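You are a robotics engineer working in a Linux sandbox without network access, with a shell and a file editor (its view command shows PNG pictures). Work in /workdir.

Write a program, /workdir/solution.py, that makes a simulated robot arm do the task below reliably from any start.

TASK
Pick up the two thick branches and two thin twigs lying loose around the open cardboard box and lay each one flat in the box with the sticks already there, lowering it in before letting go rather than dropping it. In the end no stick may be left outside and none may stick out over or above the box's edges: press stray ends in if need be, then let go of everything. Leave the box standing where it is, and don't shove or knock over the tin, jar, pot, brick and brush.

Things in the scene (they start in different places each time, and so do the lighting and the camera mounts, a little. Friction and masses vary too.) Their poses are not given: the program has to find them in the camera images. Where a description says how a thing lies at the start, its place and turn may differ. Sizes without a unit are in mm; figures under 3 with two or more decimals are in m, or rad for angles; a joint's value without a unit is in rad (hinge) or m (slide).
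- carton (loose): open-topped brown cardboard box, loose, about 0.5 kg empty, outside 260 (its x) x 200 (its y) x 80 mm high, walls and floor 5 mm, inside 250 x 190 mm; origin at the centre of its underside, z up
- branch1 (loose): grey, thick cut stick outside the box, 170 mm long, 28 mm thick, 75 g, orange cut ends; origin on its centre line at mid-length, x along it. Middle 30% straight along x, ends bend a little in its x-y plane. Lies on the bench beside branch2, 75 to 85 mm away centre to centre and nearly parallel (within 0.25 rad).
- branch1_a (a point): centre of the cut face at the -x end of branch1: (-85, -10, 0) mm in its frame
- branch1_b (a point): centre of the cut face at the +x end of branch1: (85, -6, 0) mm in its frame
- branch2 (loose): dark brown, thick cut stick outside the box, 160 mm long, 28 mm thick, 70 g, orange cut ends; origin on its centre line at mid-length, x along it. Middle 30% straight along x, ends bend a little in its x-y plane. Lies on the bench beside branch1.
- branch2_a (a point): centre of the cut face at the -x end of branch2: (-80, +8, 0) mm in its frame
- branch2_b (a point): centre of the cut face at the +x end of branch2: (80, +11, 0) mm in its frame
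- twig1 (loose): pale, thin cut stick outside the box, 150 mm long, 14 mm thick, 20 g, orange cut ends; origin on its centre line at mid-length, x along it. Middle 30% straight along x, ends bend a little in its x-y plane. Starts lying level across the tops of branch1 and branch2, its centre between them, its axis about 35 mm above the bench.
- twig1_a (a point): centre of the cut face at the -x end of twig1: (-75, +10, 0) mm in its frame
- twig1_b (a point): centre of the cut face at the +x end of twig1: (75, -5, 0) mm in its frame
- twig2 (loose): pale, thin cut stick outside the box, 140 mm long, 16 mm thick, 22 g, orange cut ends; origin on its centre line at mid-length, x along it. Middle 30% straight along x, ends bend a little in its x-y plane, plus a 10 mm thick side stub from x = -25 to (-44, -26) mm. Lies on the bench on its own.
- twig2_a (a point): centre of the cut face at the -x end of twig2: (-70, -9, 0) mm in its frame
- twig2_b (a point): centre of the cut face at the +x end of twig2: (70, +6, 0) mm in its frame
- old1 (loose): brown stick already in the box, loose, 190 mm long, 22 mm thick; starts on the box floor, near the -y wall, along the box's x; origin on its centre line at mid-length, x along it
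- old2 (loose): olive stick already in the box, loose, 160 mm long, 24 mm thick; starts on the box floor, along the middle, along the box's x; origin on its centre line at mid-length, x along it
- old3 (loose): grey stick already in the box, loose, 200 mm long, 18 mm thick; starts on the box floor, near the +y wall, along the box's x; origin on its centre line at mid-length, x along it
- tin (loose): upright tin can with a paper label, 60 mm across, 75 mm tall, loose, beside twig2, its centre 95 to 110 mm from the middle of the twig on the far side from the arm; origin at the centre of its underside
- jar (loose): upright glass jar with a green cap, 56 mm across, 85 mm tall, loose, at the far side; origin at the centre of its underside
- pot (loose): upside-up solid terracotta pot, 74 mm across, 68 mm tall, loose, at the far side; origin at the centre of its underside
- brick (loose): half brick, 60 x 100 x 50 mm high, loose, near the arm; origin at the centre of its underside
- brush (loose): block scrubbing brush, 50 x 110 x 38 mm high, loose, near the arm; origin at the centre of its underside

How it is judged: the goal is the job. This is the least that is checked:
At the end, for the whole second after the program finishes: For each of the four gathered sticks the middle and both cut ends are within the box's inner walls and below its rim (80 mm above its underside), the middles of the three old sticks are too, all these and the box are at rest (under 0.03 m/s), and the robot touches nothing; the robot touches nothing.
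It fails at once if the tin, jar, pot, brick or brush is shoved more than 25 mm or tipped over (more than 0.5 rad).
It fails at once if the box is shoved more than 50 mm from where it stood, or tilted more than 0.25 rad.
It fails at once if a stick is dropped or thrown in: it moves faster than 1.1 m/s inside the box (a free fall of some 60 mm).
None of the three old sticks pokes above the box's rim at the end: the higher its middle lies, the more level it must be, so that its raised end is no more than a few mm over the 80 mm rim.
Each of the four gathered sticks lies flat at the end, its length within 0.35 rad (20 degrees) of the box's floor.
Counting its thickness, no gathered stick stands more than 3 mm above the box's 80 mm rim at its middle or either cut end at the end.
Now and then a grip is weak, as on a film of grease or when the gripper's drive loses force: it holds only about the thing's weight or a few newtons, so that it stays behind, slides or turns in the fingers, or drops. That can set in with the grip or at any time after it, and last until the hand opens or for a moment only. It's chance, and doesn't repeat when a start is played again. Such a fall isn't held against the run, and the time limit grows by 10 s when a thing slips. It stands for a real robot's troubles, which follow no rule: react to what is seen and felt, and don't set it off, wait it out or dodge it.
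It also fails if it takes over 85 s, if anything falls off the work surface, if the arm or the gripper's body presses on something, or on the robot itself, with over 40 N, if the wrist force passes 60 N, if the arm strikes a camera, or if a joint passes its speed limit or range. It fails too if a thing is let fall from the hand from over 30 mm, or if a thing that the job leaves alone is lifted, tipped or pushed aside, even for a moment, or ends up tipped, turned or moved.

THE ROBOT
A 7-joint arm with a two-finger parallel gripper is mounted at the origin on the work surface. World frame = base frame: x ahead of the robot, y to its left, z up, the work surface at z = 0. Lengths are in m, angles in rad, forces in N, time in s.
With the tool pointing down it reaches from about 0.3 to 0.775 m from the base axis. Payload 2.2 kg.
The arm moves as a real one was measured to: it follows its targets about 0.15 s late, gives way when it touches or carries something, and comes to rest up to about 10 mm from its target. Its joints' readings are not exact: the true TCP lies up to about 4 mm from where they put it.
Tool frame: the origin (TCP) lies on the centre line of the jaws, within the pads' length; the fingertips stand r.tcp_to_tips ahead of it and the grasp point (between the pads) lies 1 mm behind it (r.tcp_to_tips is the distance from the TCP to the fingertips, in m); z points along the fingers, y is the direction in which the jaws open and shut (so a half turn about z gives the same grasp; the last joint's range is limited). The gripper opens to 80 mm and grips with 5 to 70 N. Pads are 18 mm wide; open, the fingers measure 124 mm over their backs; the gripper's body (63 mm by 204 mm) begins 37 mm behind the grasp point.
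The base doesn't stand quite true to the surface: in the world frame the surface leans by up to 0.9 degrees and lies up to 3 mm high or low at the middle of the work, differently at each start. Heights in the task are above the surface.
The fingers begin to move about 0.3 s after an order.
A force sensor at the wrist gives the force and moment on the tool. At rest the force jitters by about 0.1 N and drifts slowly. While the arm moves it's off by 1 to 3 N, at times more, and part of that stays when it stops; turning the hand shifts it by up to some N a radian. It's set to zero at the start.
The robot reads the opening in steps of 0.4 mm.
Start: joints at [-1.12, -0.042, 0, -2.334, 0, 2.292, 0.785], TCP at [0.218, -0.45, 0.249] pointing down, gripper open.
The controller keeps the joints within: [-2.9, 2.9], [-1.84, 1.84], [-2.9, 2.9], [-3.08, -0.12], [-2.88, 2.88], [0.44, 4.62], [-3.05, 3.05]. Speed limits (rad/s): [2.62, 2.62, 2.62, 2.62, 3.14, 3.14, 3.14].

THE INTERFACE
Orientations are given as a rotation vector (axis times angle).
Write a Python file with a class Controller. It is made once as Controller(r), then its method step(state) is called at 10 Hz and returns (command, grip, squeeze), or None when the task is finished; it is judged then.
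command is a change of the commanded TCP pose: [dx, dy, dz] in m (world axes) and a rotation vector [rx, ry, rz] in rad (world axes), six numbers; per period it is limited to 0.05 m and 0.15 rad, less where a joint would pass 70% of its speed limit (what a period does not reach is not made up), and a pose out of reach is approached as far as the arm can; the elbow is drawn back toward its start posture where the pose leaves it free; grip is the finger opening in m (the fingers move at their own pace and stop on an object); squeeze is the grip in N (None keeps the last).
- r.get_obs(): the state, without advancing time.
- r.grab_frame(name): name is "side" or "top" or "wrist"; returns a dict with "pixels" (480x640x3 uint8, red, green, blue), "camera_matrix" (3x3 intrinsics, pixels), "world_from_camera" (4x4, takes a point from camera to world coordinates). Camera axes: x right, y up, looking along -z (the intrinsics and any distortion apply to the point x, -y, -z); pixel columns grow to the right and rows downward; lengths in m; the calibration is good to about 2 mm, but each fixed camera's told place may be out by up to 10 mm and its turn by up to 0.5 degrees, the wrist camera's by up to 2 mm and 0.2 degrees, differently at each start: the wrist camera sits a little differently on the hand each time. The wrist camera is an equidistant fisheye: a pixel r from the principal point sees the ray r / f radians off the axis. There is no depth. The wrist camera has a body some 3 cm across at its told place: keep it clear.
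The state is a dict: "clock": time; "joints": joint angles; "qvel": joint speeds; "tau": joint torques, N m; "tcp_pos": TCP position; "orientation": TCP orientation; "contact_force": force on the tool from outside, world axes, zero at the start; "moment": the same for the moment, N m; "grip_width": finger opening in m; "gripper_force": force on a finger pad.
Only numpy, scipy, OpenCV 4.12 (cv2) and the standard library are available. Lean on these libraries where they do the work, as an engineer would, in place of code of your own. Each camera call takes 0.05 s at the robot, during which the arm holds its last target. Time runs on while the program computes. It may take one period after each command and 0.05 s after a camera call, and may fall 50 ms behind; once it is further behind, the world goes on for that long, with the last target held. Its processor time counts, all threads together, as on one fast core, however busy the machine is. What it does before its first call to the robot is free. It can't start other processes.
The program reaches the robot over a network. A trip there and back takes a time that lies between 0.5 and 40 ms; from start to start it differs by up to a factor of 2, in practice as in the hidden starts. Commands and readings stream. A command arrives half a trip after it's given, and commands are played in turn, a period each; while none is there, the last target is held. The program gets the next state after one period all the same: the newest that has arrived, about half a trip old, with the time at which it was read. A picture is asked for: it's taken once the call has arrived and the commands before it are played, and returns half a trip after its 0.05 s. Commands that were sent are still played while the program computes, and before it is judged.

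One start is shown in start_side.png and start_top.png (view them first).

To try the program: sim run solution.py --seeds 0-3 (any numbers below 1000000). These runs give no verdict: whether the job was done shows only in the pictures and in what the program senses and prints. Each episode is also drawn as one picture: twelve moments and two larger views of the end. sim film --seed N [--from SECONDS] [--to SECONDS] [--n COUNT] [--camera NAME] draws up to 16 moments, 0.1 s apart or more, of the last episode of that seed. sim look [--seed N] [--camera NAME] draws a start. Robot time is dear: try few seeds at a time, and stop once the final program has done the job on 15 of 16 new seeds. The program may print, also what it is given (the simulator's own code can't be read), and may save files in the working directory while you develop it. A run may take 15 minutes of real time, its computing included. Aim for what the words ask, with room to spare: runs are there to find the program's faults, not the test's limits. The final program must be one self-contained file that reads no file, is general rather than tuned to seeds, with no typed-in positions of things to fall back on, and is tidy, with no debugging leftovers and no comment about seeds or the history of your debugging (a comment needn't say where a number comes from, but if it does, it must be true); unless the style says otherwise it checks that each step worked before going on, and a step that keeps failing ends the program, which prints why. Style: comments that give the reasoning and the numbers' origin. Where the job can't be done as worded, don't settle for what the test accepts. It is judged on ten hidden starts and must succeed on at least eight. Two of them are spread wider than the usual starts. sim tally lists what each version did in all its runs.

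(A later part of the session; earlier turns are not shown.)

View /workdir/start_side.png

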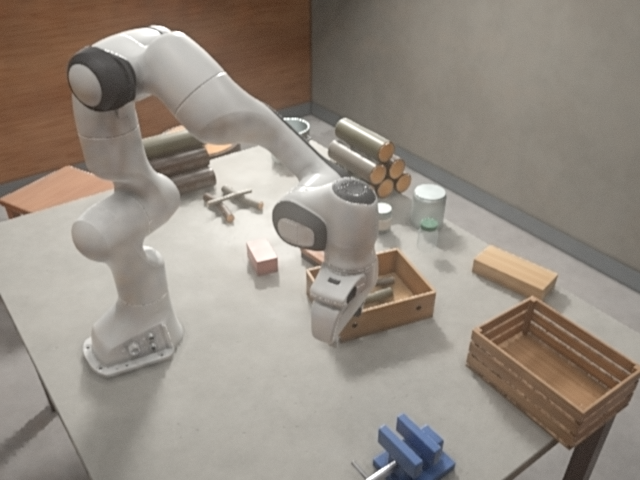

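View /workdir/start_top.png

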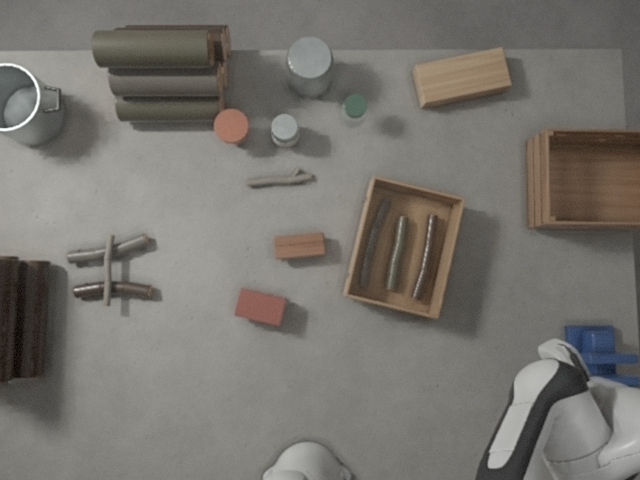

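```bash
cd /workdir && cat -n solution.py | sed -n 1,520p
```

```bash
cd /workdir && cat -n solution.py | sed -n '521,$p' | head -c 29000
```

```text
     1	"""Gather two branches and two twigs and lay them flat in the cardboard box.
     2	
     3	The top camera maps the box and the things to keep clear of, and suggests where sticks lie.
     4	The wrist camera then measures each stick (on the bench, in the hand, in the box) and the box's
     5	rim by fitting their known outlines, so the arm's and cameras' offsets largely cancel.
     6	
     7	The sticks go in crosswise, side by side on the old ones: only then does the gripper's body
     8	(204 mm along the jaws) lie along the box (250 x 190 mm inside), so that a stick can be lowered
     9	until it rests. Every grasp and placing is chosen by checking a hand model against the scene.
    10	
    11	Lengths are in m, angles in rad. A hand pose is [x, y, z, yaw, pitch, roll] of the TCP, with
    12	pitch = roll = 0 pointing straight down; the tool's x axis then has the heading yaw.
    13	"""
    14	import itertools
    15	from dataclasses import dataclass, replace
    16	
    17	import cv2
    18	import numpy as np
    19	from scipy.optimize import least_squares
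    20	from scipy.spatial import cKDTree
    21	from scipy.spatial.transform import Rotation
    22	
    23	cv2.setNumThreads(1)  # all threads' time is charged, so more of them gain nothing
    24	
    25	# ---------------------------------------------------------------- sizes from the task's text
    26	
    27	BOX_HALF = np.array([0.130, 0.100])
    28	BOX_WALL = 0.005
    29	BOX_RIM = 0.080
    30	BED = BOX_WALL + 0.024          # top of the thickest old stick, on which the new ones come to lie
    31	STUB = np.array([[-0.025, 0, 0], [-0.044, -0.026, 0]])
    32	STUB_RADIUS = 0.005
    33	PILE_TWIG_HEIGHT = 0.035
    34	OPEN = 0.080
    35	REACH = (0.28, 0.775)
    36	
    37	# ---------------------------------------------------------------- choices
    38	
    39	PERIOD = 0.1
    40	SQUEEZE = 30.0                  # some 40 times the heaviest stick's weight
    41	LOOK_HEIGHT = 0.175             # TCP height from which all four rims of the box show
    42	SEARCH_HEIGHT = 0.200           # clears a stick that leans on the box
    43	CARRY_HEIGHT = 0.160            # a stick that tips in the fingers still clears the things
    44	CLOSE_HEIGHT = 0.120            # fingertips and a held stick clear the jar (85 mm) by 20 mm
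    45	TOUCH = 3.0                     # the force sensor's error in motion is 1 to 3 N
    46	BUMP = 9.0                      # the same for faster moves, far below the 40 N limit
    47	LIGHT_SQUEEZE = 5.0             # the gripper's least: holds a stick but lets it pivot
    48	TRIES = 5                       # per stick
    49	
    50	
    51	class GiveUp(Exception):
    52	    """The job can't be finished; the message says why."""
    53	
    54	
    55	class Abandon(Exception):
    56	    """Nothing more can be done for this stick, but the others can still be gathered."""
    57	
    58	
    59	class Retry(Exception):
    60	    """This try at a stick failed, and the stick has to be looked for again."""
    61	
    62	
    63	# ---------------------------------------------------------------- geometry
    64	
    65	def unit(v):
    66	    return v / (np.linalg.norm(v, axis=-1, keepdims=True) + 1e-12)
    67	
    68	
    69	def wrap(angle, period=2 * np.pi):
    70	    return (angle + period / 2) % period - period / 2
    71	
    72	
    73	def heading(v):
    74	    return np.arctan2(v[..., 1], v[..., 0])
    75	
    76	
    77	def rot_z(angle):
    78	    return Rotation.from_rotvec(np.multiply.outer(angle, [0, 0, 1])).as_matrix()
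    79	
    80	
    81	def tool_axes(pose):
    82	    return Rotation.from_euler("ZYX", pose[..., 3:] + [0, 0, np.pi]).as_matrix()
    83	
    84	
    85	def carry_points(points, pos, R):
    86	    """Points of a body frame in the world, for one pose or a stack of them."""
    87	    return points @ np.swapaxes(R, -1, -2) + pos[..., None, :]
    88	
    89	
    90	def combinations(*values):
    91	    return np.stack(np.meshgrid(*values, indexing="ij"), -1).reshape(-1, len(values))
    92	
    93	
    94	def rect_distance(xy, centre, yaw, half):
    95	    """Signed distance from points to a rectangle, negative inside."""
    96	    q = abs((xy - centre) @ rot_z(yaw)[:2, :2]) - half
    97	    u, v = q[..., 0], q[..., 1]
    98	    return np.hypot(np.maximum(u, 0), np.maximum(v, 0)) + np.minimum(np.maximum(u, v), 0)
    99	
   100	
   101	def prism_distance(flat, above):
   102	    """Distance to an upright prism, given the distances from its outline and over its top."""
   103	    return (np.hypot(np.maximum(flat, 0), np.maximum(above, 0))
   104	            + np.minimum(np.maximum(flat, above), 0))
   105	
   106	
   107	@dataclass(frozen=True)
   108	class Kind:
   109	    """A stick's shape: straight in the middle 30 %, its ends offset sideways by `bend`."""
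   110	    name: str
   111	    length: float
   112	    radius: float
   113	    bend: tuple
   114	    stub: bool = False
   115	
   116	    @property
   117	    def thick(self):
   118	        return self.radius > 0.01
   119	
   120	    def centre(self, s):
   121	        s, h = np.asarray(s, float), self.length / 2
   122	        y = np.interp(s, [-h, -0.3 * h, 0.3 * h, h], [self.bend[0], 0, 0, self.bend[1]])
   123	        return np.stack([s, y, np.zeros_like(s)], -1)
   124	
   125	    def tangent(self, s):
   126	        return unit(self.centre(np.minimum(s + 0.004, self.length / 2))
   127	                    - self.centre(np.maximum(s - 0.004, -self.length / 2)))
   128	
   129	    def spine(self):
   130	        """Points along the centre line, the stub's too; the first 21 run from end to end."""
   131	        points = self.centre(np.linspace(-0.5, 0.5, 21) * self.length)
   132	        return np.vstack([points, np.linspace(*STUB, 4)[1:]]) if self.stub else points
   133	
   134	
   135	TWIG1 = Kind("twig1", 0.150, 0.007, (0.010, -0.005))
   136	TWIG2 = Kind("twig2", 0.140, 0.008, (-0.009, 0.006), stub=True)
   137	BRANCH1 = Kind("branch1", 0.170, 0.014, (-0.010, -0.006))
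   138	BRANCH2 = Kind("branch2", 0.160, 0.014, (0.008, 0.011))
   139	KINDS = (TWIG1, TWIG2, BRANCH1, BRANCH2)
   140	
   141	
   142	@dataclass(eq=False)
   143	class Stick:
   144	    kind: Kind
   145	    pos: np.ndarray
   146	    R: np.ndarray
   147	    score: float = 0.0          # share of its outline that the picture confirmed
   148	
   149	    def spine(self):
   150	        return carry_points(self.kind.spine(), self.pos, self.R)
   151	
   152	    def ends(self):
   153	        return self.spine()[[0, 20]]
   154	
   155	    def direction(self):
   156	        return unit(np.diff(self.ends(), axis=0)[0])
   157	
   158	    def slope(self):
   159	        return abs(np.arcsin(self.direction()[2]))
   160	
   161	    def into_frame(self, pos, R):
   162	        return replace(self, pos=(self.pos - pos) @ R, R=R.T @ self.R)
   163	
   164	    def out_of_frame(self, pos, R):
   165	        return replace(self, pos=pos + R @ self.pos, R=R @ self.R)
   166	
   167	    def nudged(self, change, pivot, frame):
   168	        """Pose(s) after a shift and a turn (6 numbers, in `frame`) about the point `pivot`."""
   169	        turn = Rotation.from_rotvec(change[..., 3:] @ frame.T).as_matrix()
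   170	        return pivot + change[..., :3] @ frame.T + turn @ (self.pos - pivot), turn @ self.R
   171	
   172	    def plan_gap(self, points):
   173	        """Distance of each point from the centre line, seen from above."""
   174	        return cKDTree(self.spine()[:, :2]).query(points[..., :2])[0]
   175	
   176	    def same_as(self, other, eye):
   177	        """Whether, seen from `eye`, the two cover much the same line."""
   178	        rays = other.spine() - eye
   179	        level = eye + rays * (self.pos[2] - eye[2]) / (other.pos[2] - eye[2])
   180	        return np.mean(self.plan_gap(level) < 0.65 * (self.kind.radius + other.kind.radius)) > 0.5
   181	
   182	    def lies_under(self, other):
   183	        gap, nearest = cKDTree(self.spine()[:, :2]).query(other.spine()[:, :2])
   184	        i = gap.argmin()
   185	        return gap[i] < 0.008 and other.spine()[i, 2] > self.spine()[nearest[i], 2]
   186	
   187	
   188	@dataclass
   189	class Box:
   190	    pos: np.ndarray
   191	    yaw: float
   192	
   193	    def outside(self, points):
   194	        """Distance beyond the inner walls, seen from above."""
   195	        return rect_distance(points[..., :2], self.pos[:2], self.yaw, BOX_HALF - BOX_WALL)
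   196	
   197	    def distance(self, points):
   198	        """Distance to the walls."""
   199	        flat = abs(self.outside(points) - BOX_WALL / 2) - BOX_WALL / 2
   200	        return prism_distance(flat, points[..., 2] - self.pos[2] - BOX_RIM)
   201	
   202	    def holds(self, stick):
   203	        """Whether the stick lies as the job asks, with a margin on the 0.35 rad that is allowed.
   204	
   205	        With its middle inside and all of it below the rim, its ends must be inside too.
   206	        """
   207	        return (self.outside(stick.pos) < 0 and stick.slope() < 0.29
   208	                and stick.spine()[:21, 2].max() + stick.kind.radius < self.pos[2] + BOX_RIM)
   209	
   210	    def could_be_old(self, stick):
   211	        """Whether the stick lies as the old ones do: on the floor, along the box."""
   212	        return (self.outside(stick.pos) < 0 and stick.pos[2] < self.pos[2] + BED
   213	                and abs(wrap(heading(stick.direction()) - self.yaw, np.pi)) < 0.5)
   214	
   215	
   216	# ---------------------------------------------------------------- the hand's shape
   217	
   218	def finger_points(opening):
   219	    """Edges of both fingers: 20 mm wide, 13 mm thick at the tip and 22 mm at the root."""
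   220	    return np.array([[x, side * (opening / 2 + t), z]
   221	                     for side in (-1, 1) for x in (-0.010, 0, 0.010)
   222	                     for z, back in ((0.008, 0.013), (-0.004, 0.016), (-0.018, 0.022),
   223	                                     (-0.038, 0.022)) for t in (0, back)])
   224	
   225	
   226	def body_points():
   227	    """The body's lower edge (63 x 204 mm, 38 mm behind the TCP), its ends, and the camera."""
   228	    sides = combinations([-0.0315, 0.0315], np.linspace(-0.102, 0.102, 24), [-0.038])
   229	    ends = combinations(np.linspace(-0.0315, 0.0315, 5), [-0.102, 0.102], [-0.038, -0.06, -0.09])
   230	    camera = combinations([0.048, 0.065, 0.082], [-0.031, -0.014, 0.003], [-0.067])
   231	    return np.vstack([sides, ends, camera])
   232	
   233	
   234	BODY = body_points()
   235	
   236	
   237	def wrist_yaw(yaw, xy, span=2.65):
   238	    """The equivalent of `yaw` that keeps the last joint within `span` over xy, else NaN.
   239	
   240	    Pointing down, that joint reads 0.785 - (yaw - bearing), and its limit is 3.05.
   241	    """
   242	    middle = heading(xy) + 0.785
   243	    yaw = middle + wrap(yaw - middle)
   244	    return np.where(abs(yaw - middle) < span, yaw, np.nan)
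   245	
   246	
   247	# ---------------------------------------------------------------- pictures
   248	
   249	def sample(image, uv, outside):
   250	    maps = uv.reshape(-1, uv.shape[-2], 2).astype(np.float32)
   251	    values = cv2.remap(image, maps, None, cv2.INTER_LINEAR, borderValue=(outside,) * 4)
   252	    return values.reshape(uv.shape[:-1] + image.shape[2:])
   253	
   254	
   255	class View:
   256	    """One calibrated picture. `hand` (position, axes, opening) marks it as the wrist camera's.
   257	
   258	    Sticks and bench are much alike in brightness, but the sticks are a little redder, so they
   259	    are found by `tint`: red less blue, balanced so that the bench reads zero both in light and
   260	    in shadow. Cardboard is redder still, and told from bark by its yellow.
   261	    """
   262	
   263	    def __init__(self, frame, hand=None):
   264	        self.hand = hand
   265	        self.K = np.array(frame["camera_matrix"])
   266	        world_from_camera = np.array(frame["world_from_camera"])
   267	        self.eye = world_from_camera[:3, 3]
   268	        self.R = world_from_camera[:3, :3] * [1, -1, -1]
   269	        red, green, blue = cv2.split(
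   270	            cv2.GaussianBlur(frame["pixels"].astype(np.float32), (0, 0), 0.8) + 4)
   271	        redness = np.log(red / blue)
   272	        # The bench is the commonest greyish surface.
   273	        counts, edges = np.histogram(redness[:400:4, ::4], 60, (-0.1, 0.2))
   274	        bench = float(edges[np.convolve(counts, np.hanning(9), "same").argmax()] + 0.0025)
   275	        self.warm = redness - bench
   276	        self.green = np.log(green / np.sqrt(red * blue))
   277	        self.bright = np.log(green / np.median(green[::4, ::4]))
   278	        self.tint = (red - np.float32(np.exp(bench)) * blue) / np.median(green[::4, ::4])
   279	        if hand:
   280	            # The ratio measures up to 0.10 on bark and from 0.15 on cardboard and cut ends;
   281	            # overexposed cardboard loses its yellow, but keeps a tint that no bark reaches.
   282	            yellow = np.log((green + 36) / (blue + 36))
   283	            self.cardboard = np.clip(np.maximum((yellow - 0.105) / 0.055, (self.tint - 0.3) / 0.1), 0, 1)
   284	            bark = np.tanh(self.tint / 0.11) * (1 - self.cardboard)
   285	            # Where cardboard blurs into bench a thin line of bark colour appears; open it away.
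   286	            square = np.ones((9, 9))
   287	            border = cv2.dilate(cv2.erode(self.cardboard, square), square, iterations=3) > 0.5
   288	            bark = np.where(border, cv2.morphologyEx(bark, cv2.MORPH_OPEN, square), bark)
   289	            self.hidden = self.hand_mask(*hand)
   290	            self.layers = np.dstack([bark, self.bright])
   291	            self.layers[self.hidden] = np.nan
   292	
   293	    def hand_mask(self, pos, R, opening):
   294	        rows, columns = np.ogrid[:480, :640]
   295	        # The body's edge, read off the pictures: row 435 in the middle, 390 at the sides.
   296	        mask = (rows > 428 - 45 * ((columns - 330) / 320) ** 2).astype(np.uint8)
   297	        for finger in np.split(carry_points(finger_points(opening), pos, R), 2):
   298	            hull = cv2.convexHull(self.project(finger).astype(np.int32))
   299	            cv2.fillConvexPoly(mask, hull, 1)
   300	            cv2.polylines(mask, [hull], True, 1, 15)
   301	        return mask > 0
   302	
   303	    def project(self, points):
   304	        c = (points - self.eye) @ self.R
   305	        if self.hand:           # equidistant fisheye
   306	            r = np.hypot(c[..., 0], c[..., 1]) + 1e-9
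   307	            scale = np.arctan2(r, c[..., 2]) / r
   308	        else:
   309	            scale = 1 / c[..., 2]
   310	        return c[..., :2] * scale[..., None] * self.K[[0, 1], [0, 1]] + self.K[:2, 2]
   311	
   312	    def read(self, image, points, outside=np.nan):
   313	        return sample(image, self.project(points), outside)
   314	
   315	    def plan(self, image, grid, z):
   316	        """The image as a map: what it shows at the grid's points, taken at height z."""
   317	        return self.read(image, np.dstack([grid, np.full(grid.shape[:2], z)]), 0)
   318	
   319	
   320	CELL = 0.004
   321	
   322	
   323	def make_grid(centre, half):
   324	    x, y = (c + np.arange(-round(h / CELL), round(h / CELL) + 1) * CELL
   325	            for c, h in zip(centre, half))
   326	    return np.dstack(np.meshgrid(x, y, indexing="ij"))
   327	
   328	
   329	BENCH = make_grid((0.52, 0), (0.40, 0.72))   # all that the arm and its hand can get to
   330	
   331	
   332	def correlate(image, kernel):
   333	    return cv2.filter2D(image, -1, kernel.astype(np.float32), borderType=cv2.BORDER_REPLICATE)
   334	
   335	
   336	def disc(diameter):
   337	    return cv2.getStructuringElement(cv2.MORPH_ELLIPSE, (int(diameter / CELL) | 1,) * 2)
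   338	
   339	
   340	def find_shape(image, half, rounding, yaws, band, where=True):
   341	    """Place, turn and contrast of the rounded rectangle that stands out most on a BENCH map."""
   342	    patch = make_grid((0, 0), [np.hypot(*half) + rounding + band] * 2)
   343	    best = (None, None, -np.inf)
   344	    for yaw in yaws:
   345	        d = rect_distance(patch, 0, yaw, np.array(half)) - rounding
   346	        inner, outer = (d <= 0) & (d > -band), (d > 0) & (d < band)
   347	        score = correlate(image, inner / inner.sum() - outer / outer.sum()) * where
   348	        if score.max() > best[2]:
   349	            best = (BENCH.reshape(-1, 2)[score.argmax()], yaw, score.max())
   350	    return best
   351	
   352	
   353	def find_bars(image, grid, thick, allowed, count):
   354	    """Stick-wide stripes that stand above both their flanks: a list of (score, xy, yaw)."""
   355	    radius = 0.013 if thick else 0.007
   356	    patch, line = make_grid((0, 0), (0.036, 0.036)), make_grid((0, 0), (0.064, 0.064))
   357	    yaws, scores = np.radians(np.arange(0, 180, 12)), []
   358	    for yaw in yaws:
   359	        def strip(points, offset, half):
   360	            weight = np.clip(0.5 - rect_distance(
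   361	                points, offset * rot_z(yaw)[:2, 1], yaw, np.array(half)) / CELL, 0, 1)
   362	            return weight / weight.sum()
   363	        core = strip(patch, 0, (0.014, radius - 0.003))
   364	        left, right = (correlate(image, core - strip(patch, side * (radius + 0.008), (0.014, 0.004)))
   365	                       for side in (-1, 1))
   366	        ridge = np.minimum(left, right)
   367	        scores.append(correlate(np.tanh(np.maximum(ridge, 0) / 0.4), strip(line, 0, (0.06, 0.003))))
   368	    scores, bars = np.array(scores) * allowed, []
   369	    while len(bars) < count and scores.max() > 0.12:
   370	        k, i, j = np.unravel_index(scores.argmax(), scores.shape)
   371	        bars.append((scores[k, i, j], grid[i, j], yaws[k]))
   372	        same = rect_distance(grid, grid[i, j], yaws[k], np.array([0.08, 0.018])) < 0
   373	        for alike in np.flatnonzero(abs(wrap(yaws - yaws[k], np.pi)) < 0.7):
   374	            scores[alike, same] = 0
   375	    return bars
   376	
   377	
   378	# ---------------------------------------------------------------- fitting outlines
   379	
   380	def silhouette(kind, pos, R, eye, count, caps=True):
   381	    """Points on a stick's outline as seen from `eye`, and the outward direction at each.
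   382	
   383	    The last 2 * (count // 4) lie on the ends. Without `caps` the orange cut faces are left
   384	    out, as against cardboard they don't show.
   385	    """
   386	    s = np.linspace(-0.47, 0.47, count) * kind.length
   387	    centre, tangent, radius = kind.centre(s), kind.tangent(s), np.full(count, kind.radius)
   388	    if kind.stub:
   389	        along = np.linspace(0.55, 0.9, max(2, count // 6))[:, None]
   390	        centre = np.vstack([centre, STUB[0] + along * (STUB[1] - STUB[0])])
   391	        tangent = np.vstack([tangent, unit(STUB[1] - STUB[0]) + 0 * along])
   392	        radius = np.r_[radius, np.full(len(along), STUB_RADIUS)]
   393	    ends = np.array([-0.5, 0.5]) * kind.length
   394	    centre = carry_points(np.vstack([centre, kind.centre(ends)]), pos, R)
   395	    tangent = np.vstack([tangent, kind.tangent(ends) * [[-1], [1]]]) @ np.swapaxes(R, -1, -2)
   396	    towards = eye - centre
   397	    facing = np.sum(towards * tangent, -1, keepdims=True)
   398	    towards = towards - facing * tangent
   399	    sine = np.r_[radius, 0, 0][:, None] / np.maximum(
   400	        np.linalg.norm(towards, axis=-1, keepdims=True), 0.02)
   401	    towards = unit(towards)
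   402	    across = np.cross(tangent, towards)
   403	    points, outward = [], []
   404	    for side in (-1, 1):        # the lines where the rays graze the bark
   405	        normal = (side * np.sqrt(1 - sine ** 2) * across + sine * towards)[..., :-2, :]
   406	        points.append(centre[..., :-2, :] + radius[:, None] * normal)
   407	        outward.append(normal)
   408	    # A cut face turned to the eye is outlined by its far arc; its orange bleeds about 1 mm.
   409	    if caps:
   410	        centre, towards = centre + 0.001 * tangent, -np.sign(facing) * towards
   411	    for angle in np.linspace(-0.6, 0.6, count // 4):
   412	        points.append((centre + kind.radius * (np.cos(angle) * towards + np.sin(angle) * across))[..., -2:, :])
   413	        outward.append(tangent[..., -2:, :])
   414	    return np.concatenate(points, -2), np.concatenate(outward, -2)
   415	
   416	
   417	def outline_match(view, kind, pos, R):
   418	    """For a stack of poses: how far there is bark just inside the outline and none outside."""
   419	    points, outward = silhouette(kind, pos, R, view.eye, 12)
   420	    inner, outer = (view.read(view.layers, points + gap * outward) for gap in (-0.004, 0.003))
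   421	    votes = (0.3 * np.tanh(inner[..., 0] / 0.4) + 0.55 * np.tanh((inner - outer)[..., 0] / 0.4)
   422	             + 0.15 * np.tanh(abs(inner - outer)[..., 1] / 0.2))
   423	    return np.nan_to_num(votes, nan=0.35).mean(-1)
   424	
   425	
   426	def search_stick(views, stick, spread, pivot, frame, rounds=4, count=80):
   427	    """Cross-entropy search around a pose, for when it is too far off for the edge fit."""
   428	    random = np.random.default_rng(0)
   429	    mean, root = np.zeros(6), np.diag(spread)
   430	    for _ in range(rounds):
   431	        changes = mean + random.standard_normal((count, 6)) @ root.T
   432	        changes[0] = mean
   433	        poses = stick.nudged(changes, pivot, frame)
   434	        scores = np.mean([outline_match(view, stick.kind, *poses) for view in views], 0)
   435	        scores -= 0.005 * np.sum((changes / spread) ** 2, -1)
   436	        elite = changes[np.argsort(-scores)[:count // 10]]
   437	        mean = elite.mean(0)
   438	        root = np.linalg.cholesky(np.cov(elite.T) + np.diag((0.15 * spread) ** 2))
   439	    return Stick(stick.kind, *stick.nudged(elite[0], pivot, frame), scores.max())
   440	
   441	
   442	def find_edges(view, image, points, outward, reach, strength):
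   443	    """The best edge within `reach` pixels across each outline point.
   444	
   445	    Returns its pixel, the outward normal there, and its strength (NaN where out of sight).
   446	    """
   447	    uv = view.project(points)
   448	    along = view.project(points + 1e-3 * unit(np.cross(outward, points - view.eye))) - uv
   449	    normal = unit(along[:, ::-1] * [1, -1])
   450	    normal *= np.sign(np.sum(normal * (view.project(points + 1e-3 * outward) - uv), -1))[:, None]
   451	    steps = np.arange(-reach.max() - 1.5, reach.max() + 1.6, 0.5)
   452	    profile = sample(image, uv[:, None] + steps[:, None] * normal[:, None], np.nan)
   453	    edge, steps = strength(profile[:, :-6] - profile[:, 6:]), steps[3:-3]   # falls over 3 pixels
   454	    seen = np.isfinite(edge[:, abs(steps) <= 2]).all(1)
   455	    nearness = np.exp(-0.5 * (steps / reach[:, None]) ** 2) * (abs(steps) <= reach[:, None])
   456	    peak = (np.nan_to_num(edge) * nearness).argmax(1)
   457	    return (uv + steps[peak, None] * normal, normal,
   458	            np.where(seen, np.nan_to_num(edge[np.arange(len(peak)), peak]), np.nan))
   459	
   460	
   461	def fit_edges(views, images, outline, sigma, reaches, strength):
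   462	    """Least-squares fit of outline(change, eye) -> (points, outward) to the pictures' edges.
   463	
   464	    `sigma` is the prior on the change, and `reaches` has each round's search range per point.
   465	    Returns the change, and per view and point how well it lies on an edge (0 to 1, or NaN).
   466	    """
   467	    change = np.zeros(len(sigma))
   468	    for reach in reaches:
   469	        target, normal, edge = map(np.array, zip(*(
   470	            find_edges(view, image, *outline(change, view.eye), reach, strength)
   471	            for view, image in zip(views, images))))
   472	
   473	        def misses(c):
   474	            uv = np.array([view.project(outline(c, view.eye)[0]) for view in views])
   475	            return np.sum((uv - target) * normal, -1)
   476	
   477	        # The fit is linearised in each round; arcsinh tames the pull of other things' edges.
   478	        start, miss = change, misses(change)
   479	        slope = np.stack([(misses(start + d) - miss) / 0.01 for d in np.diag(0.01 * sigma)], -1)
   480	        scale, found = np.maximum(1, reach / 5), edge > 1
   481	        step = least_squares(
   482	            lambda u: np.r_[np.arcsinh((miss + slope @ u) / scale)[found], start / sigma + u],
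   483	            0 * start, method="lm", max_nfev=100).x
   484	        change = start + step * sigma
   485	    return change, np.clip(edge - 0.5, 0, 1) * np.exp(-(misses(change) / 2) ** 2)
   486	
   487	
   488	def fit_stick(views, stick, sigma, pivot, frame, reach=9, in_view=0.8):
   489	    """Edge fit of a stick. Its score counts as missed what is hidden beyond 1 - `in_view`."""
   490	    points, outward = silhouette(stick.kind, stick.pos, stick.R, views[0].eye, 24)
   491	    on_bench = np.mean(views[0].read(views[0].cardboard, points + 0.008 * outward, 0)) < 0.15
   492	
   493	    def outline(change, eye):
   494	        return silhouette(stick.kind, *stick.nudged(change, pivot, frame), eye, 24, on_bench)
   495	
   496	    def strength(fall):         # brightness counts less than colour, as shadows have edges too
   497	        return np.hypot(np.maximum(fall[..., 0], 0) / 0.12, 1.8 * np.tanh(fall[..., 1] / 0.2))
   498	
   499	    # The ends are looked for further off, as sliding along the stick hardly shows at its sides.
   500	    is_end = np.arange(len(points)) >= len(points) - 12
   501	    reaches = [np.where(is_end, *r) for r in ((3 * reach, reach), (2 * reach, 6), (6, 4), (3, 3))]
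   502	    change, hits = fit_edges(views, [view.layers for view in views], outline, sigma, reaches, strength)
   503	    score = sum(weight * np.nansum(part) / max(np.isfinite(part).sum(), in_view * part.size)
   504	                for weight, part in ((0.75, hits[:, ~is_end]), (0.25, hits[:, is_end])))
   505	    fit = Stick(stick.kind, *stick.nudged(change, pivot, frame))
   506	    cardboard = np.mean([view.read(view.cardboard, fit.spine()[2:19], 0) > 0.6 for view in views])
   507	    return replace(fit, score=score - cardboard)
   508	
   509	
   510	def rim_points(box, inset=0.0, count=20):
   511	    t = np.linspace(-0.92, 0.92, count)
   512	    xy = np.vstack([combinations([-1, 1], t), combinations(t, [-1, 1])])
   513	    rim = np.c_[xy * (BOX_HALF - inset), np.full(len(xy), BOX_RIM)]
   514	    R = rot_z(box.yaw)
   515	    return carry_points(rim, box.pos, R), np.c_[np.trunc(xy), np.zeros(len(xy))] @ R.T
   516	
   517	
   518	def fit_box(view, box):
   519	    """The box from the outer edge of its rim, and the share of that edge which was found."""
   520	    def moved(change):
```

```text
   521	        return Box(box.pos + change[:3], box.yaw + change[3])
   522	
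   523	    # Closing the picture fills in the sticks, which leaves the rim as the only edge.
   524	    image = cv2.morphologyEx(np.clip(view.tint / 0.45, 0, 1), cv2.MORPH_CLOSE, np.ones((55, 55)))
   525	    image[view.hidden] = np.nan
   526	    change, hits = fit_edges([view], [image], lambda c, _: rim_points(moved(c)),
   527	                             np.array([0.02, 0.02, 0.01, 0.1]),
   528	                             [np.full(80, r) for r in (45, 20, 8, 4)], lambda fall: fall / 0.10)
   529	    return moved(change), np.nansum(hits) / max(np.isfinite(hits).sum(), 0.6 * hits.size)
   530	
   531	
   532	def middle_span(view, box):
   533	    """From where to where along the box the middle old stick (160 mm long, on the floor) lies."""
   534	    x = np.arange(-0.12, 0.1201, 0.002)
   535	    strip = np.stack(np.meshgrid(x, np.arange(-0.03, 0.031, 0.002), [BED - 0.012]), -1)[:, :, 0]
   536	    bark = view.read(view.layers, carry_points(strip, box.pos, rot_z(box.yaw)))[..., 0]
   537	    covered = np.minimum(np.sum(bark > 0.3, 0), 6)      # 12 mm of bark across counts in full
   538	    centre = x[np.convolve(covered, np.ones(81), "same").argmax()]
   539	    return centre - 0.08, centre + 0.08
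   540	
   541	
   542	def rim_crossing(view, box):
   543	    """A point where something covers the rim (10 mm of it without cardboard's tint), or None."""
   544	    tint = np.where(view.hidden, np.nan, view.tint)
   545	    lines = np.array([rim_points(box, inset, 60)[0] for inset in (-0.002, 0.001, 0.004, 0.007)])
   546	    covered = view.read(tint, lines).max(0) < 0.2
   547	    runs = np.flatnonzero(np.convolve(covered, np.ones(3), "same") == 3)
   548	    return lines[2, runs[0]] if len(runs) else None
   549	
   550	
   551	# Priors on a stick's pose: shifts along, across and up, then roll, pitch and yaw.
   552	LYING = np.array([0.015, 0.015, 0.005, 0.05, 0.015, 0.15])
   553	FALLEN = np.array([0.020, 0.012, 0.015, 0.5, 0.2, 0.12])
   554	GRIPPED = np.array([0.008, 0.002, 0.003, 0.15, 0.08, 0.15])
   555	TURNED = np.array([0.020, 0.002, 0.004, 0.5, 0.25, 0.12])
   556	GOOD_FIT = 0.55
   557	
   558	
   559	def refit_stick(views, stick, prior):
   560	    """Measure again a stick whose pose is known to some millimetres."""
   561	    frame = rot_z(heading(stick.direction()))
   562	    fit = fit_stick(views, stick, prior, stick.pos, frame)
   563	    if fit.score < 0.8:
   564	        rough = search_stick(views, stick, 0.5 * prior, stick.pos, frame)
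   565	        fit = max(fit, fit_stick(views, rough, prior, rough.pos, frame), key=lambda s: s.score)
   566	    return fit
   567	
   568	
   569	def fit_held(view, held):
   570	    """Measure the stick in the fingers (tool frame), allowing for its having slid or turned."""
   571	    pos, R, _ = view.hand
   572	    stick = held.out_of_frame(pos, R)
   573	    fit = fit_stick([view], stick, GRIPPED, pos, R, 14, 0.3)
   574	    if fit.score < 0.6:
   575	        for pitch in (-0.7, -0.35, 0, 0.35, 0.7):
   576	            turned = Stick(held.kind, *stick.nudged(np.array([0, 0, 0, 0, pitch, 0]), pos, R))
   577	            turned = search_stick([view], turned, TURNED, pos, R)
   578	            other = fit_stick([view], turned, GRIPPED, pos, R, 14, 0.3)
   579	            if other.score > fit.score + 0.1:
   580	                fit = other
   581	    return fit.into_frame(pos, R)
   582	
   583	
   584	def find_sticks(views, centre, kinds, known, fallen, expected=None, plausible=lambda stick: True):
   585	    """Look for the given kinds around the point `centre`, passing over the `known` sticks.
   586	
   587	    Untouched sticks lie as the task describes, over a bench at centre's height. Fallen ones may
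   588	    lie rolled and sloping, which takes two views to measure. `expected` narrows the search to
   589	    the surroundings of a pose, and `plausible` can rule fits out.
   590	    """
   591	    view, level = views[0], centre[2] + 0.025
   592	    grid = make_grid(centre[:2], (0.24, 0.24))
   593	    image = np.nan_to_num(view.plan(view.layers, grid, level)[..., 0])
   594	    allowed = np.linalg.norm(grid - centre[:2], axis=-1) < (0.07 if expected else 0.18)
   595	    bars = {thick: find_bars(image, grid, thick, allowed, 8 if fallen else 5)
   596	            for thick in {kind.thick for kind in kinds}}
   597	    prior = FALLEN if fallen else LYING
   598	
   599	    def is_new(stick):
   600	        return not any(stick.same_as(other, view.eye) for other in known)
   601	
   602	    options = []
   603	    for kind in kinds:
   604	        z = level if fallen else centre[2] + (PILE_TWIG_HEIGHT if kind is TWIG1 else kind.radius)
   605	        rough = []
   606	        for (_, xy, yaw), turn, roll in itertools.product(
   607	                bars[kind.thick], (0, np.pi), np.arange(4 if fallen else 1) * np.pi / 2):
   608	            ray = np.r_[xy, level] - view.eye
   609	            pos = view.eye + ray * (z - view.eye[2]) / ray[2]
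   610	            R = Rotation.from_euler("ZX", [yaw + turn, roll]).as_matrix()
   611	            if expected:        # a stripe's middle is vague, and a laid stick rolls but won't slide
   612	                pos = pos + R[:, 0] * ((expected.pos - pos) @ R[:, 0])
   613	            stick = Stick(kind, pos - R[:, 1] * np.mean(kind.bend) / 3, R)
   614	            if is_new(stick) and (not expected or stick.direction() @ expected.direction() > 0.75):
   615	                rough.append(search_stick(views, stick, prior * [1, 0.3, 1, 1, 1, 0.6], pos, rot_z(yaw)))
   616	        rough = [stick for stick in rough if plausible(stick)]
   617	        fits = [fit_stick(views, s, prior, s.pos, rot_z(heading(s.direction())))
   618	                for s in sorted(rough, key=lambda s: -s.score)[:5 if fallen else 3]]
   619	        for fit in fits if not fallen else []:
   620	            # The branches differ most in colour: log(red / blue) over the bench's measures
   621	            # 0.15 to 0.25 on branch2 and under 0.11 on the other sticks.
   622	            brown = np.median(view.read(view.warm, fit.spine()[2:19], 0)) > 0.13
   623	            fit.score -= 0.15 * (brown != (kind is BRANCH2)) + 10 * max(0, abs(fit.pos[2] - z) - 0.012)
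   624	        options.append([None] + [fit for fit in fits if fit.score > GOOD_FIT and is_new(fit) and plausible(fit)])
   625	    # One stick in the picture may suit two kinds: take the best set that uses none twice.
   626	    sets = ([s for s in choice if s] for choice in itertools.product(*options))
   627	    return max((c for c in sets if not any(a.same_as(b, view.eye) for a, b in itertools.combinations(c, 2))),
   628	               key=lambda c: sum(s.score - GOOD_FIT for s in c))
   629	
   630	
   631	# ---------------------------------------------------------------- the scene from the top camera
   632	
   633	class Scene:
   634	    """The box's rough place and everything that must not be touched, from the first picture."""
   635	
   636	    def __init__(self, view):
   637	        self.view = view
   638	        self.offsets = []       # (where, arm's position less this camera's) at known sticks
   639	        turns = np.radians(np.arange(-90, 90, 6))
   640	        cardboard = np.clip(view.plan(view.warm, BENCH, BOX_RIM) - 0.1, 0, 0.12) / 0.12
   641	        in_reach = np.linalg.norm(BENCH, axis=-1) < REACH[1]    # the wooden crate is not
   642	        for _ in range(2):      # in steps of 6 degrees, then of 1.5 around the best
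   643	            xy, yaw, contrast = find_shape(cardboard, BOX_HALF + 0.003, 0, turns, 0.024, in_reach)
   644	            turns = yaw + np.radians([-3, -1.5, 0, 1.5, 3])
   645	        if contrast < 0.4:
   646	            raise GiveUp("the top camera doesn't show the box")
   647	        self.box = Box(np.r_[xy, 0], yaw)
   648	
   649	        # Each thing is found by its top face's colour, as a log ratio over the bench's; the
   650	        # divisors are some two thirds of what the faces measure.
   651	        self.things = {}
   652	        self.taken = rect_distance(BENCH, xy, yaw, BOX_HALF) < 0.012
   653	        green = view.green - np.median(view.green)
   654	        bright = view.bright
   655	        self.find_thing("jar", green / 0.12, (0, 0), 0.028, 0.085)
   656	        self.find_thing("brick", -green / 0.14, (0.050, 0.030), 0, 0.050)
   657	        self.find_thing("pot", -green / 0.08, (0, 0), 0.037, 0.068)
   658	        self.find_thing("brush", view.warm / 0.30, (0.055, 0.025), 0, 0.038)
   659	
   660	        # Whatever else is coloured or dark and broader than a stick is clutter.
   661	        odd = np.float32((abs(view.warm) > 0.09) | (bright < -0.75))
   662	        odd = np.uint8(view.plan(odd, BENCH, 0.04) > 0.5) & ~self.taken
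   663	        odd = cv2.morphologyEx(odd, cv2.MORPH_CLOSE, disc(0.016))
   664	        clutter = cv2.morphologyEx(odd, cv2.MORPH_OPEN, disc(0.064))
   665	        self.clutter_distance = CELL * cv2.distanceTransform(1 - clutter, cv2.DIST_L2, 5)
   666	        dark = cv2.blur(view.plan(bright, BENCH, 0.04), (21, 21)) < -0.6
   667	        shown = cv2.erode(view.plan(np.ones_like(bright), BENCH, 0), disc(0.1)) > 0.5
   668	        self.bare = shown & in_reach & ~self.taken & ~dark & (self.clutter_distance > 0.03)
   669	        self.sites = self.stick_sites(view)
   670	        if not self.sites:
   671	            raise GiveUp("the top camera shows no sticks")
   672	
   673	        # The tin's lid is only a little brighter and bluer than the bench, like other metal
   674	        # about, so it is looked for near the sticks only.
   675	        self.lid = (bright / 0.4 - view.warm / 0.12) * (view.warm > -0.2)
   676	        self.find_tin(cKDTree(self.sites).query(BENCH)[0] < 0.14)
   677	
   678	    def find_thing(self, name, image, half, rounding, height, where=True):
   679	        face = np.clip(self.view.plan(image, BENCH, height), 0, 1) * ~self.taken
   680	        turns = [0] if rounding else np.radians(np.arange(-90, 90, 6))
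   681	        xy, yaw, contrast = find_shape(face, half, rounding, turns, 0.014, where)
   682	        if contrast < 0.2:
   683	            raise GiveUp(f"the top camera doesn't show the {name}")
   684	        self.things[name] = (xy, yaw, np.array(half), rounding, height)
   685	        if name != "tin":
   686	            self.taken |= rect_distance(BENCH, xy, yaw, np.array(half)) < rounding + 0.012
   687	
   688	    def find_tin(self, where):
   689	        self.find_thing("tin", self.lid, (0, 0), 0.030, 0.075, where)
   690	
   691	    def register(self, stick):
   692	        """Find an untouched stick in this picture too, to learn the camera's offset there."""
   693	        shifts = combinations(*[np.arange(-0.026, 0.027, 0.002)] * 2, [0])
   694	        points, outward = silhouette(stick.kind, stick.pos, stick.R, self.view.eye, 16)
   695	        inner, outer = (self.view.read(self.view.tint, points - shifts[:, None] + g * outward, 0)
   696	                        for g in (-0.004, 0.005))
   697	        self.offsets.append((stick.pos[:2], shifts[np.tanh((inner - outer) / 0.05).mean(1).argmax(), :2]))
   698	        if stick.kind is TWIG2:     # the tin stands 95 to 110 mm from its middle
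   699	            away = np.linalg.norm(BENCH - stick.pos[:2] + self.offsets[-1][1], axis=-1)
   700	            self.find_tin(abs(away - 0.1025) < 0.025)
   701	
   702	    def offset(self, xy):
   703	        if not self.offsets:
   704	            return np.zeros(2)
   705	        places, shifts = map(np.array, zip(*self.offsets))
   706	        return np.average(shifts, 0, 1 / (np.sum((places - xy) ** 2, -1) + 0.1 ** 2))
   707	
   708	    def distance(self, points, box, bench_z):
   709	        """Distance from points (all near one another) to the box's walls and the things."""
   710	        middle = points.reshape(-1, 3).mean(0)[:2]
   711	        xy, z = points[..., :2] - self.offset(middle), points[..., 2] - bench_z
   712	        cells = (xy - BENCH[0, 0])[..., ::-1] / CELL
   713	        # The clutter's height is unknown; it is taken to reach up to the whole hand.
   714	        nearest = np.minimum(box.distance(points), sample(self.clutter_distance, cells, 1))
   715	        for centre, yaw, half, rounding, height in self.things.values():
   716	            if np.linalg.norm(centre - middle) < 0.3:
   717	                flat = rect_distance(xy, centre, yaw, half) - rounding
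   718	                nearest = np.minimum(nearest, prism_distance(flat, z - height))
   719	        return nearest
   720	
   721	    def stick_sites(self, view):
   722	        """Places in a top picture that look like a stick on the bench, the likeliest first."""
   723	        image = np.clip(view.plan(view.tint, BENCH, 0.015) / 0.1, -0.1, 1.2)
   724	        bars = [bar for thick in (False, True)
   725	                for bar in find_bars(image, BENCH, thick, self.bare, 6)]
   726	        return [xy for _, xy, _ in sorted(bars, key=lambda bar: -bar[0])]
   727	
   728	
   729	# ---------------------------------------------------------------- choosing grasps and places
   730	
   731	def stick_distance(points, sticks):
   732	    nearest = np.full(points.shape[:-1], 1.0)
   733	    for stick in sticks:
   734	        gap = cKDTree(stick.spine()).query(points, distance_upper_bound=0.05)[0]
   735	        nearest = np.minimum(nearest, gap - stick.kind.radius)
   736	    return nearest
   737	
   738	
   739	def shortfall(gaps, wanted):
   740	    """Cost of the least gap per option: none at `wanted`, 9 at a quarter of it."""
   741	    return (4 * np.maximum(0, 1 - gaps.min(-1) / wanted)) ** 2
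   742	
   743	
   744	def cheapest(cost, extra):
   745	    """The least cost + extra(indices) and its index, trying only options that could still win."""
   746	    order = np.argsort(cost)[:np.isfinite(cost).sum()]
   747	    best, lowest = None, np.inf
   748	    for start in range(0, len(order), 150):
   749	        batch = order[start:start + 150]
   750	        if cost[batch[0]] > lowest:
   751	            break
   752	        total = cost[batch] + extra(batch)
   753	        if total.min() < lowest:
   754	            best, lowest = batch[total.argmin()], total.min()
   755	    return lowest, best
   756	
   757	
   758	@dataclass
   759	class Grasp:
   760	    pose: np.ndarray
   761	    opening: float
   762	    held: Stick                 # in the tool frame, once the jaws have shut
   763	    cost: float
   764	
   765	
   766	def plan_grasp(stick, scene, box, others, hand_yaw, bench_z):
   767	    """The grasp nearest to "square, in the middle" that keeps the hand clear of everything.
   768	
   769	    Square across twig2 the body would come down on the tin. So the jaws may also stand askew
   770	    or to one side: shutting then swings the stick into line, and that swing is checked too.
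   771	    Where that isn't enough, the hand tilts a little.
   772	    """
   773	    kind, limit = stick.kind, int((stick.kind.length / 2 - 0.015) / 0.007)
   774	    places = np.arange(-limit, limit + 1) * 0.007
   775	    if kind.stub:               # the 18 mm pads must shut beside the stub, not on it
   776	        places = places[places > STUB[0, 0] + 0.020]
   777	    s, skew, side, roll, lean, flip = combinations(
   778	        places, np.arange(-7, 8) * 0.125, np.arange(-2, 3) * 0.011, np.arange(-2, 3) * 0.1,
   779	        [-0.25, 0, 0.25], [0, np.pi]).T
   780	    point, tangent = stick.pos + kind.centre(s) @ stick.R.T, kind.tangent(s) @ stick.R.T
   781	    yaw = wrist_yaw(heading(tangent) + skew + flip, point)
   782	    slope = np.arcsin(tangent[:, 2]) if stick.slope() > 0.15 else 0
   783	    pitch = lean + np.cos(flip) * np.clip(-slope, -0.5, 0.5)
   784	    # The skewed stick's width between the 20 mm fingers, and 10 mm to spare on each side.
   785	    opening = (2 * kind.radius + 0.02 * abs(np.sin(skew))) / np.cos(skew) + 2 * abs(side) + 0.02
   786	    pos = point + side[:, None] * np.stack([-np.sin(yaw), np.cos(yaw), 0 * yaw], -1)
   787	    # A tilted hand's lower fingertip meets the bench early, which leaves the pads higher.
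   788	    floor = min(bench_z, stick.spine()[:, 2].min() - kind.radius)
   789	    tip = 0.008 + (opening / 2 + 0.013) * abs(np.sin(roll)) + 0.010 * abs(np.sin(lean))
   790	    high = np.maximum(0, np.minimum(point[:, 2] - kind.radius, floor) + tip - point[:, 2])
   791	    pos[:, 2] += high
   792	    poses = np.c_[pos, yaw, pitch, roll]
   793	    cost = ((s / (0.012 if kind.thick else 0.018)) ** 2 + (skew / 0.4) ** 2 + (side / 0.012) ** 2
   794	            + (roll / 0.08) ** 2 + (lean / 0.1) ** 2 + (high / 0.002) ** 2 + 0.3 * abs(yaw - hand_yaw))
   795	    reach = np.linalg.norm(pos[:, :2], axis=-1)
   796	    cost[(opening > OPEN) | (high > 0.0055) | (reach < REACH[0]) | (reach > REACH[1])] = np.nan
   797	    spread = finger_points(1.0) - finger_points(0.0)
   798	    # A stick that already touches something is only kept from swinging further into it.
   799	    resting = min(0.008, scene.distance(stick.spine(), box, bench_z).min() - kind.radius)
   800	
   801	    def swung(i, share):
   802	        turn = rot_z(share * skew[i])
   803	        return (point[i] + share * (pos[i] - point[i]) * [1, 1, 0]
   804	                + np.einsum("...ij,...j", turn, stick.pos - point[i]), turn @ stick.R)
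   805	
   806	    def crowding(i):
   807	        penalty = np.full(len(i), np.inf)
   808	        rough = scene.distance(carry_points(BODY[::4], pos[i], tool_axes(poses[i])), box, bench_z)
   809	        likely = rough.min(-1) > 0.005          # a quarter of the points rules most options out
   810	        if likely.any():
   811	            i = i[likely]
   812	            fingers = finger_points(0.0) + opening[i, None, None] * spread
   813	            hand = np.concatenate([carry_points(p, pos[i], tool_axes(poses[i])) for p in (BODY, fingers)], 1)
   814	            swing = np.concatenate([carry_points(kind.spine(), *swung(i, k)) for k in (0.5, 1)], 1)
   815	            fixed = scene.distance(hand, box, bench_z)
   816	            swing = scene.distance(swing, box, bench_z) - kind.radius + 0.008 - resting
   817	            free = ((fixed.min(-1) > 0.005) & (swing.min(-1) > 0)
   818	                    & (hand[:, :len(BODY), 2].min(-1) > floor + 0.008))
   819	            penalty[likely] = np.where(free, 2 * shortfall(fixed, 0.016) + shortfall(swing, 0.008)
   820	                                       + shortfall(stick_distance(hand, others + [stick]), 0.006), np.inf)
   821	        return penalty
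   822	
   823	    lowest, i = cheapest(cost, crowding)
   824	    if i is None:
   825	        return None
   826	    held = Stick(kind, *swung(i, 1)).into_frame(pos[i], tool_axes(poses[i]))
   827	    return Grasp(poses[i], opening[i], held, lowest)
   828	
   829	
   830	def plan_push(stick, scene, box, others, hand_yaw, bench_z):
   831	    """A push with the shut fingertips that leaves a hemmed-in stick where it can be grasped.
   832	
   833	    Returns the hand's first and last pose, or None. Pushed sideways at one end, a rod on a
   834	    table turns about the point 1 / sqrt(2) of its length away; pushed endways it slides, but
   835	    less surely.
   836	    """
   837	    kind = stick.kind
   838	    turn, lean = combinations(np.arange(-12, 12) * np.pi / 12, [0, -0.4, 0.4]).T
   839	    hand = np.vstack([BODY, finger_points(0.0)])
   840	    resting = min(0.012, scene.distance(stick.spine(), box, bench_z).min() - kind.radius)
   841	    best, lowest = None, np.inf
   842	    for end, side, travel in itertools.product((0, 1), (-1, 0, 1), (0.035, 0.06)):
   843	        tip, other = stick.ends()[[end, 1 - end]]
   844	        axis = unit((other - tip) * [1, 1, 0])
   845	        way = side * np.cross([0, 0, 1], axis) if side else axis
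   846	        if side:
   847	            contact, pivot = tip + 0.018 * axis - kind.radius * way, tip + 0.707 * (other - tip)
   848	            change = [0, 0, 0, 0, 0, -side * np.arctan2(travel, 0.707 * kind.length - 0.018)]
   849	        else:
   850	            contact, pivot, change = tip, tip, [*(travel * axis), 0, 0, 0]
   851	        moved = Stick(kind, *stick.nudged(np.array(change), pivot, np.eye(3)))
   852	        if scene.distance(moved.spine(), box, bench_z).min() - kind.radius < resting - 0.001:
   853	            continue
   854	        # The shut fingertips reach 13 mm from the TCP; they start 10 mm short of the stick.
   855	        path = contact + np.outer(np.linspace(-0.023, travel - 0.013, 4), way)
   856	        poses = np.zeros((len(turn), 4, 6))
   857	        poses[..., :2], poses[..., 2] = path[:, :2], bench_z + 0.011 + 0.01 * abs(lean[:, None])
   858	        yaw = wrist_yaw(hand_yaw + turn, contact)
   859	        poses[..., 3], poses[..., 4] = np.nan_to_num(yaw)[:, None], lean[:, None]
   860	        points = carry_points(hand, poses[..., :3], tool_axes(poses[:, 0])[:, None]).reshape(len(turn), -1, 3)
   861	        gaps = np.minimum(scene.distance(points, box, bench_z), stick_distance(points, others) + 0.004)
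   862	        cost = 2 * shortfall(gaps, 0.016) + 10 * abs(lean) + 0.3 * abs(yaw - hand_yaw) + 10 * (side == 0)
   863	        cost[np.isnan(cost) | (gaps.min(-1) < 0.005)] = np.inf
   864	        if cost.min() < lowest and np.linalg.norm(path[:, :2], axis=-1).max() < REACH[1]:
   865	            grasp = plan_grasp(moved, scene, box, others, hand_yaw, bench_z)
   866	            if grasp and cost.min() + grasp.cost < lowest:
   867	                best, lowest = poses[cost.argmin(), [0, -1]], cost.min() + grasp.cost
   868	    return best
   869	
   870	
   871	def plan_place(held, box, support, others, hand_yaw):
   872	    """The hand pose that rests the held stick across the box, beside those already there.
   873	
   874	    Twigs aim for 17 mm and branches for 60 mm either side of the middle, which leaves a
   875	    finger's room between neighbours. Off the middle the hand rolls a little, which lifts the
   876	    end of its body over the near wall.
   877	
   878	    A bowed branch rolls some 15 mm when let go: away from its belly if it lies on the middle
   879	    old stick (which spans `support` along the box), else towards it. It should not roll
   880	    outward beyond that stick, or it goes on over the ends of the other two.
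   881	    """
   882	    kind = held.kind
   883	    x, skew, roll, raised, flip = combinations(
   884	        np.arange(-0.088, 0.089, 0.004), [-0.5, -0.3, -0.15, 0, 0.15, 0.3, 0.5],
   885	        np.arange(-4, 5) * 0.06, [0, 0.016, 0.028], [0, np.pi]).T
   886	    # The hand's pitch takes up 0.3 rad of any tilt in the fingers; the stick pivots through
   887	    # the rest as its low end touches down.
   888	    along = held.direction() * np.sign(held.direction()[0])
   889	    tilt = np.arcsin(along[2])
   890	    pitch = np.clip(-tilt, -0.3, 0.3)
   891	    held = Stick(kind, *held.nudged(np.array([0, 0, 0, 0, tilt + pitch, 0]), np.zeros(3), np.eye(3)))
   892	    target = box.pos + x[:, None] * rot_z(box.yaw)[:, 0]
   893	    yaw = wrist_yaw(box.yaw + np.pi / 2 + flip + skew + heading(along), target)
   894	    poses = np.c_[target, np.nan_to_num(yaw), np.full(len(x), pitch), roll]
   895	    R = tool_axes(poses)
   896	    spine = held.spine() @ np.swapaxes(R, -1, -2)
   897	    chord = (spine[:, 0] + spine[:, 20]) / 2
   898	    belly = (spine[:, 10] - chord) @ rot_z(box.yaw)[:, 0]
   899	    poses[:, :2] -= ((chord + spine[:, 10]) / 2)[:, :2]
   900	    poses[:, 2] += BED + raised + kind.radius - spine[:, 3:18, 2].min(1)
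   901	    rolls = 0.015 * np.sign(belly) * np.where((x > support[0]) & (x < support[1]), -1, 1)
   902	    runs_off = (rolls * x > 0) & ((x + rolls < support[0] + 0.005) | (x + rolls > support[1] - 0.005))
   903	    cost = (((abs(x) - (0.060 if kind.thick else 0.017)) / 0.010) ** 2 + (skew / 0.12) ** 2
   904	            + (roll / 0.15) ** 2 + 1500 * raised + abs(yaw - hand_yaw) + 6 * (runs_off & kind.thick))
   905	    cost[(np.linalg.norm(poses[:, :2], axis=-1) > REACH[1])
   906	         | (BED + raised + 2 * kind.radius > BOX_RIM - 0.004)] = np.nan
   907	    fingers = finger_points(2 * kind.radius + 0.012)
   908	
   909	    def crowding(i):
   910	        body, tips = (carry_points(p, poses[i, :3], R[i]) for p in (BODY, fingers))
   911	        stick = spine[i] + poses[i, None, :3]
   912	        walls = box.distance(np.concatenate([body, tips], 1))
   913	        over_bed = body[..., 2] - box.pos[2] - BED
   914	        beside = stick_distance(stick, others) - kind.radius + raised[i, None] / 2
   915	        penalty = (shortfall(walls, 0.011) + shortfall(over_bed, 0.012)
   916	                   + shortfall(stick_distance(body, others), 0.010)
   917	                   + 0.5 * shortfall(stick_distance(tips, others), 0.005)
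   918	                   + 0.5 * shortfall(beside, 0.010)
   919	                   + shortfall(-box.outside(stick) - kind.radius * abs(np.sin(skew[i, None])), 0.008))
   920	        return np.where(walls.min(-1) > 0.003, penalty, np.inf)
   921	
   922	    _, i = cheapest(cost, crowding)
   923	    return None if i is None else poses[i]
   924	
   925	
   926	# ---------------------------------------------------------------- motion
   927	
   928	class Arm:
   929	    """Moves as generators, each yielding one command per period."""
   930	
   931	    def __init__(self, state):
   932	        self.state = state
   933	        pos, R = self.measured()
   934	        yaw, pitch, roll = Rotation.from_matrix(R).as_euler("ZYX")
   935	        self.pose = np.r_[pos, yaw, pitch, wrap(roll - np.pi)]   # where the hand should be
   936	        self.sent = self.pose.copy()                             # the controller's target
   937	        self.trim = np.zeros(6)
   938	        self.opening, self.squeeze = OPEN, SQUEEZE
   939	        self.holding = None     # the kind of stick in the fingers
   940	
   941	    def measured(self):
   942	        return (np.array(self.state["tcp_pos"]),
   943	                Rotation.from_rotvec(self.state["orientation"]).as_matrix())
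   944	
   945	    def error(self, pose):
   946	        pos, R = self.measured()
   947	        return wrap(pose - np.r_[pos, Rotation.from_matrix(R).as_euler("ZYX") - [0, 0, np.pi]])
   948	
   949	    def force(self):
   950	        return np.array(self.state["contact_force"])
   951	
   952	    def tick(self, pose, steer=False):
   953	        """Command one pose; with `steer`, integrate the error in all but height into the trim."""
   954	        if steer:
   955	            limit = np.array([0.02, 0.02, 0.02, 0.06, 0.06, 0.06])
   956	            self.trim = np.clip(self.trim + 0.25 * self.error(pose) * [1, 1, 0, 1, 1, 1], -limit, limit)
   957	        # Stay within the 0.05 m and 0.15 rad per period, as what is cut off isn't made up.
   958	        step = pose + self.trim - self.sent
   959	        step /= max(1, np.linalg.norm(step[:3]) / 0.049, np.linalg.norm(step[3:]) / 0.145)
   960	        turn = Rotation.from_matrix(tool_axes(self.sent + step) @ tool_axes(self.sent).T)
   961	        self.pose, self.sent = pose, self.sent + step
   962	        yield np.r_[step[:3], turn.as_rotvec()], self.opening, self.squeeze
   963	        if self.holding and self.state["grip_width"] < self.holding.radius:
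   964	            raise Retry("it slipped from the fingers")
   965	
   966	    def at_height(self, z):
   967	        return np.r_[self.pose[:2], z, self.pose[3:]]
   968	
   969	    def wait(self, seconds):
   970	        for _ in range(round(seconds / PERIOD)):
   971	            yield from self.tick(self.pose)
   972	
   973	    def settle(self):
   974	        """Wait until the arm is slow enough for a sharp picture with a true pose."""
   975	        yield from self.wait(0.2)
   976	        for _ in range(8):
   977	            if np.abs(self.state["qvel"]).max() < 0.08:
   978	                return
   979	            yield from self.tick(self.pose)
   980	
   981	    def move(self, goal, trim=0):
   982	        """Go round the base to a pose, at even speed between ramps of 0.3 s."""
   983	        def polar(pose):
   984	            return np.r_[np.hypot(*pose[:2]), heading(pose[:2]), pose[2:]]
   985	
   986	        start, span = polar(self.pose), polar(goal) - polar(self.pose)
   987	        way = np.linalg.norm(span[:3] * [1, max(start[0], start[0] + span[0]), 1])
   988	        # The last joint turns by yaw less bearing; 2 rad/s is under 70 % of its limit.
   989	        seconds = max(way / 0.45, abs(span[0]) / 0.25, abs(span[2]) / 0.22,
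   990	                      np.linalg.norm(span[3:]) / 1.4, abs(span[3] - span[1]) / 2.0, PERIOD)
   991	        shares = np.cumsum(np.convolve(np.ones(int(np.ceil(seconds / PERIOD))), np.ones(3)))
   992	        for share in
```

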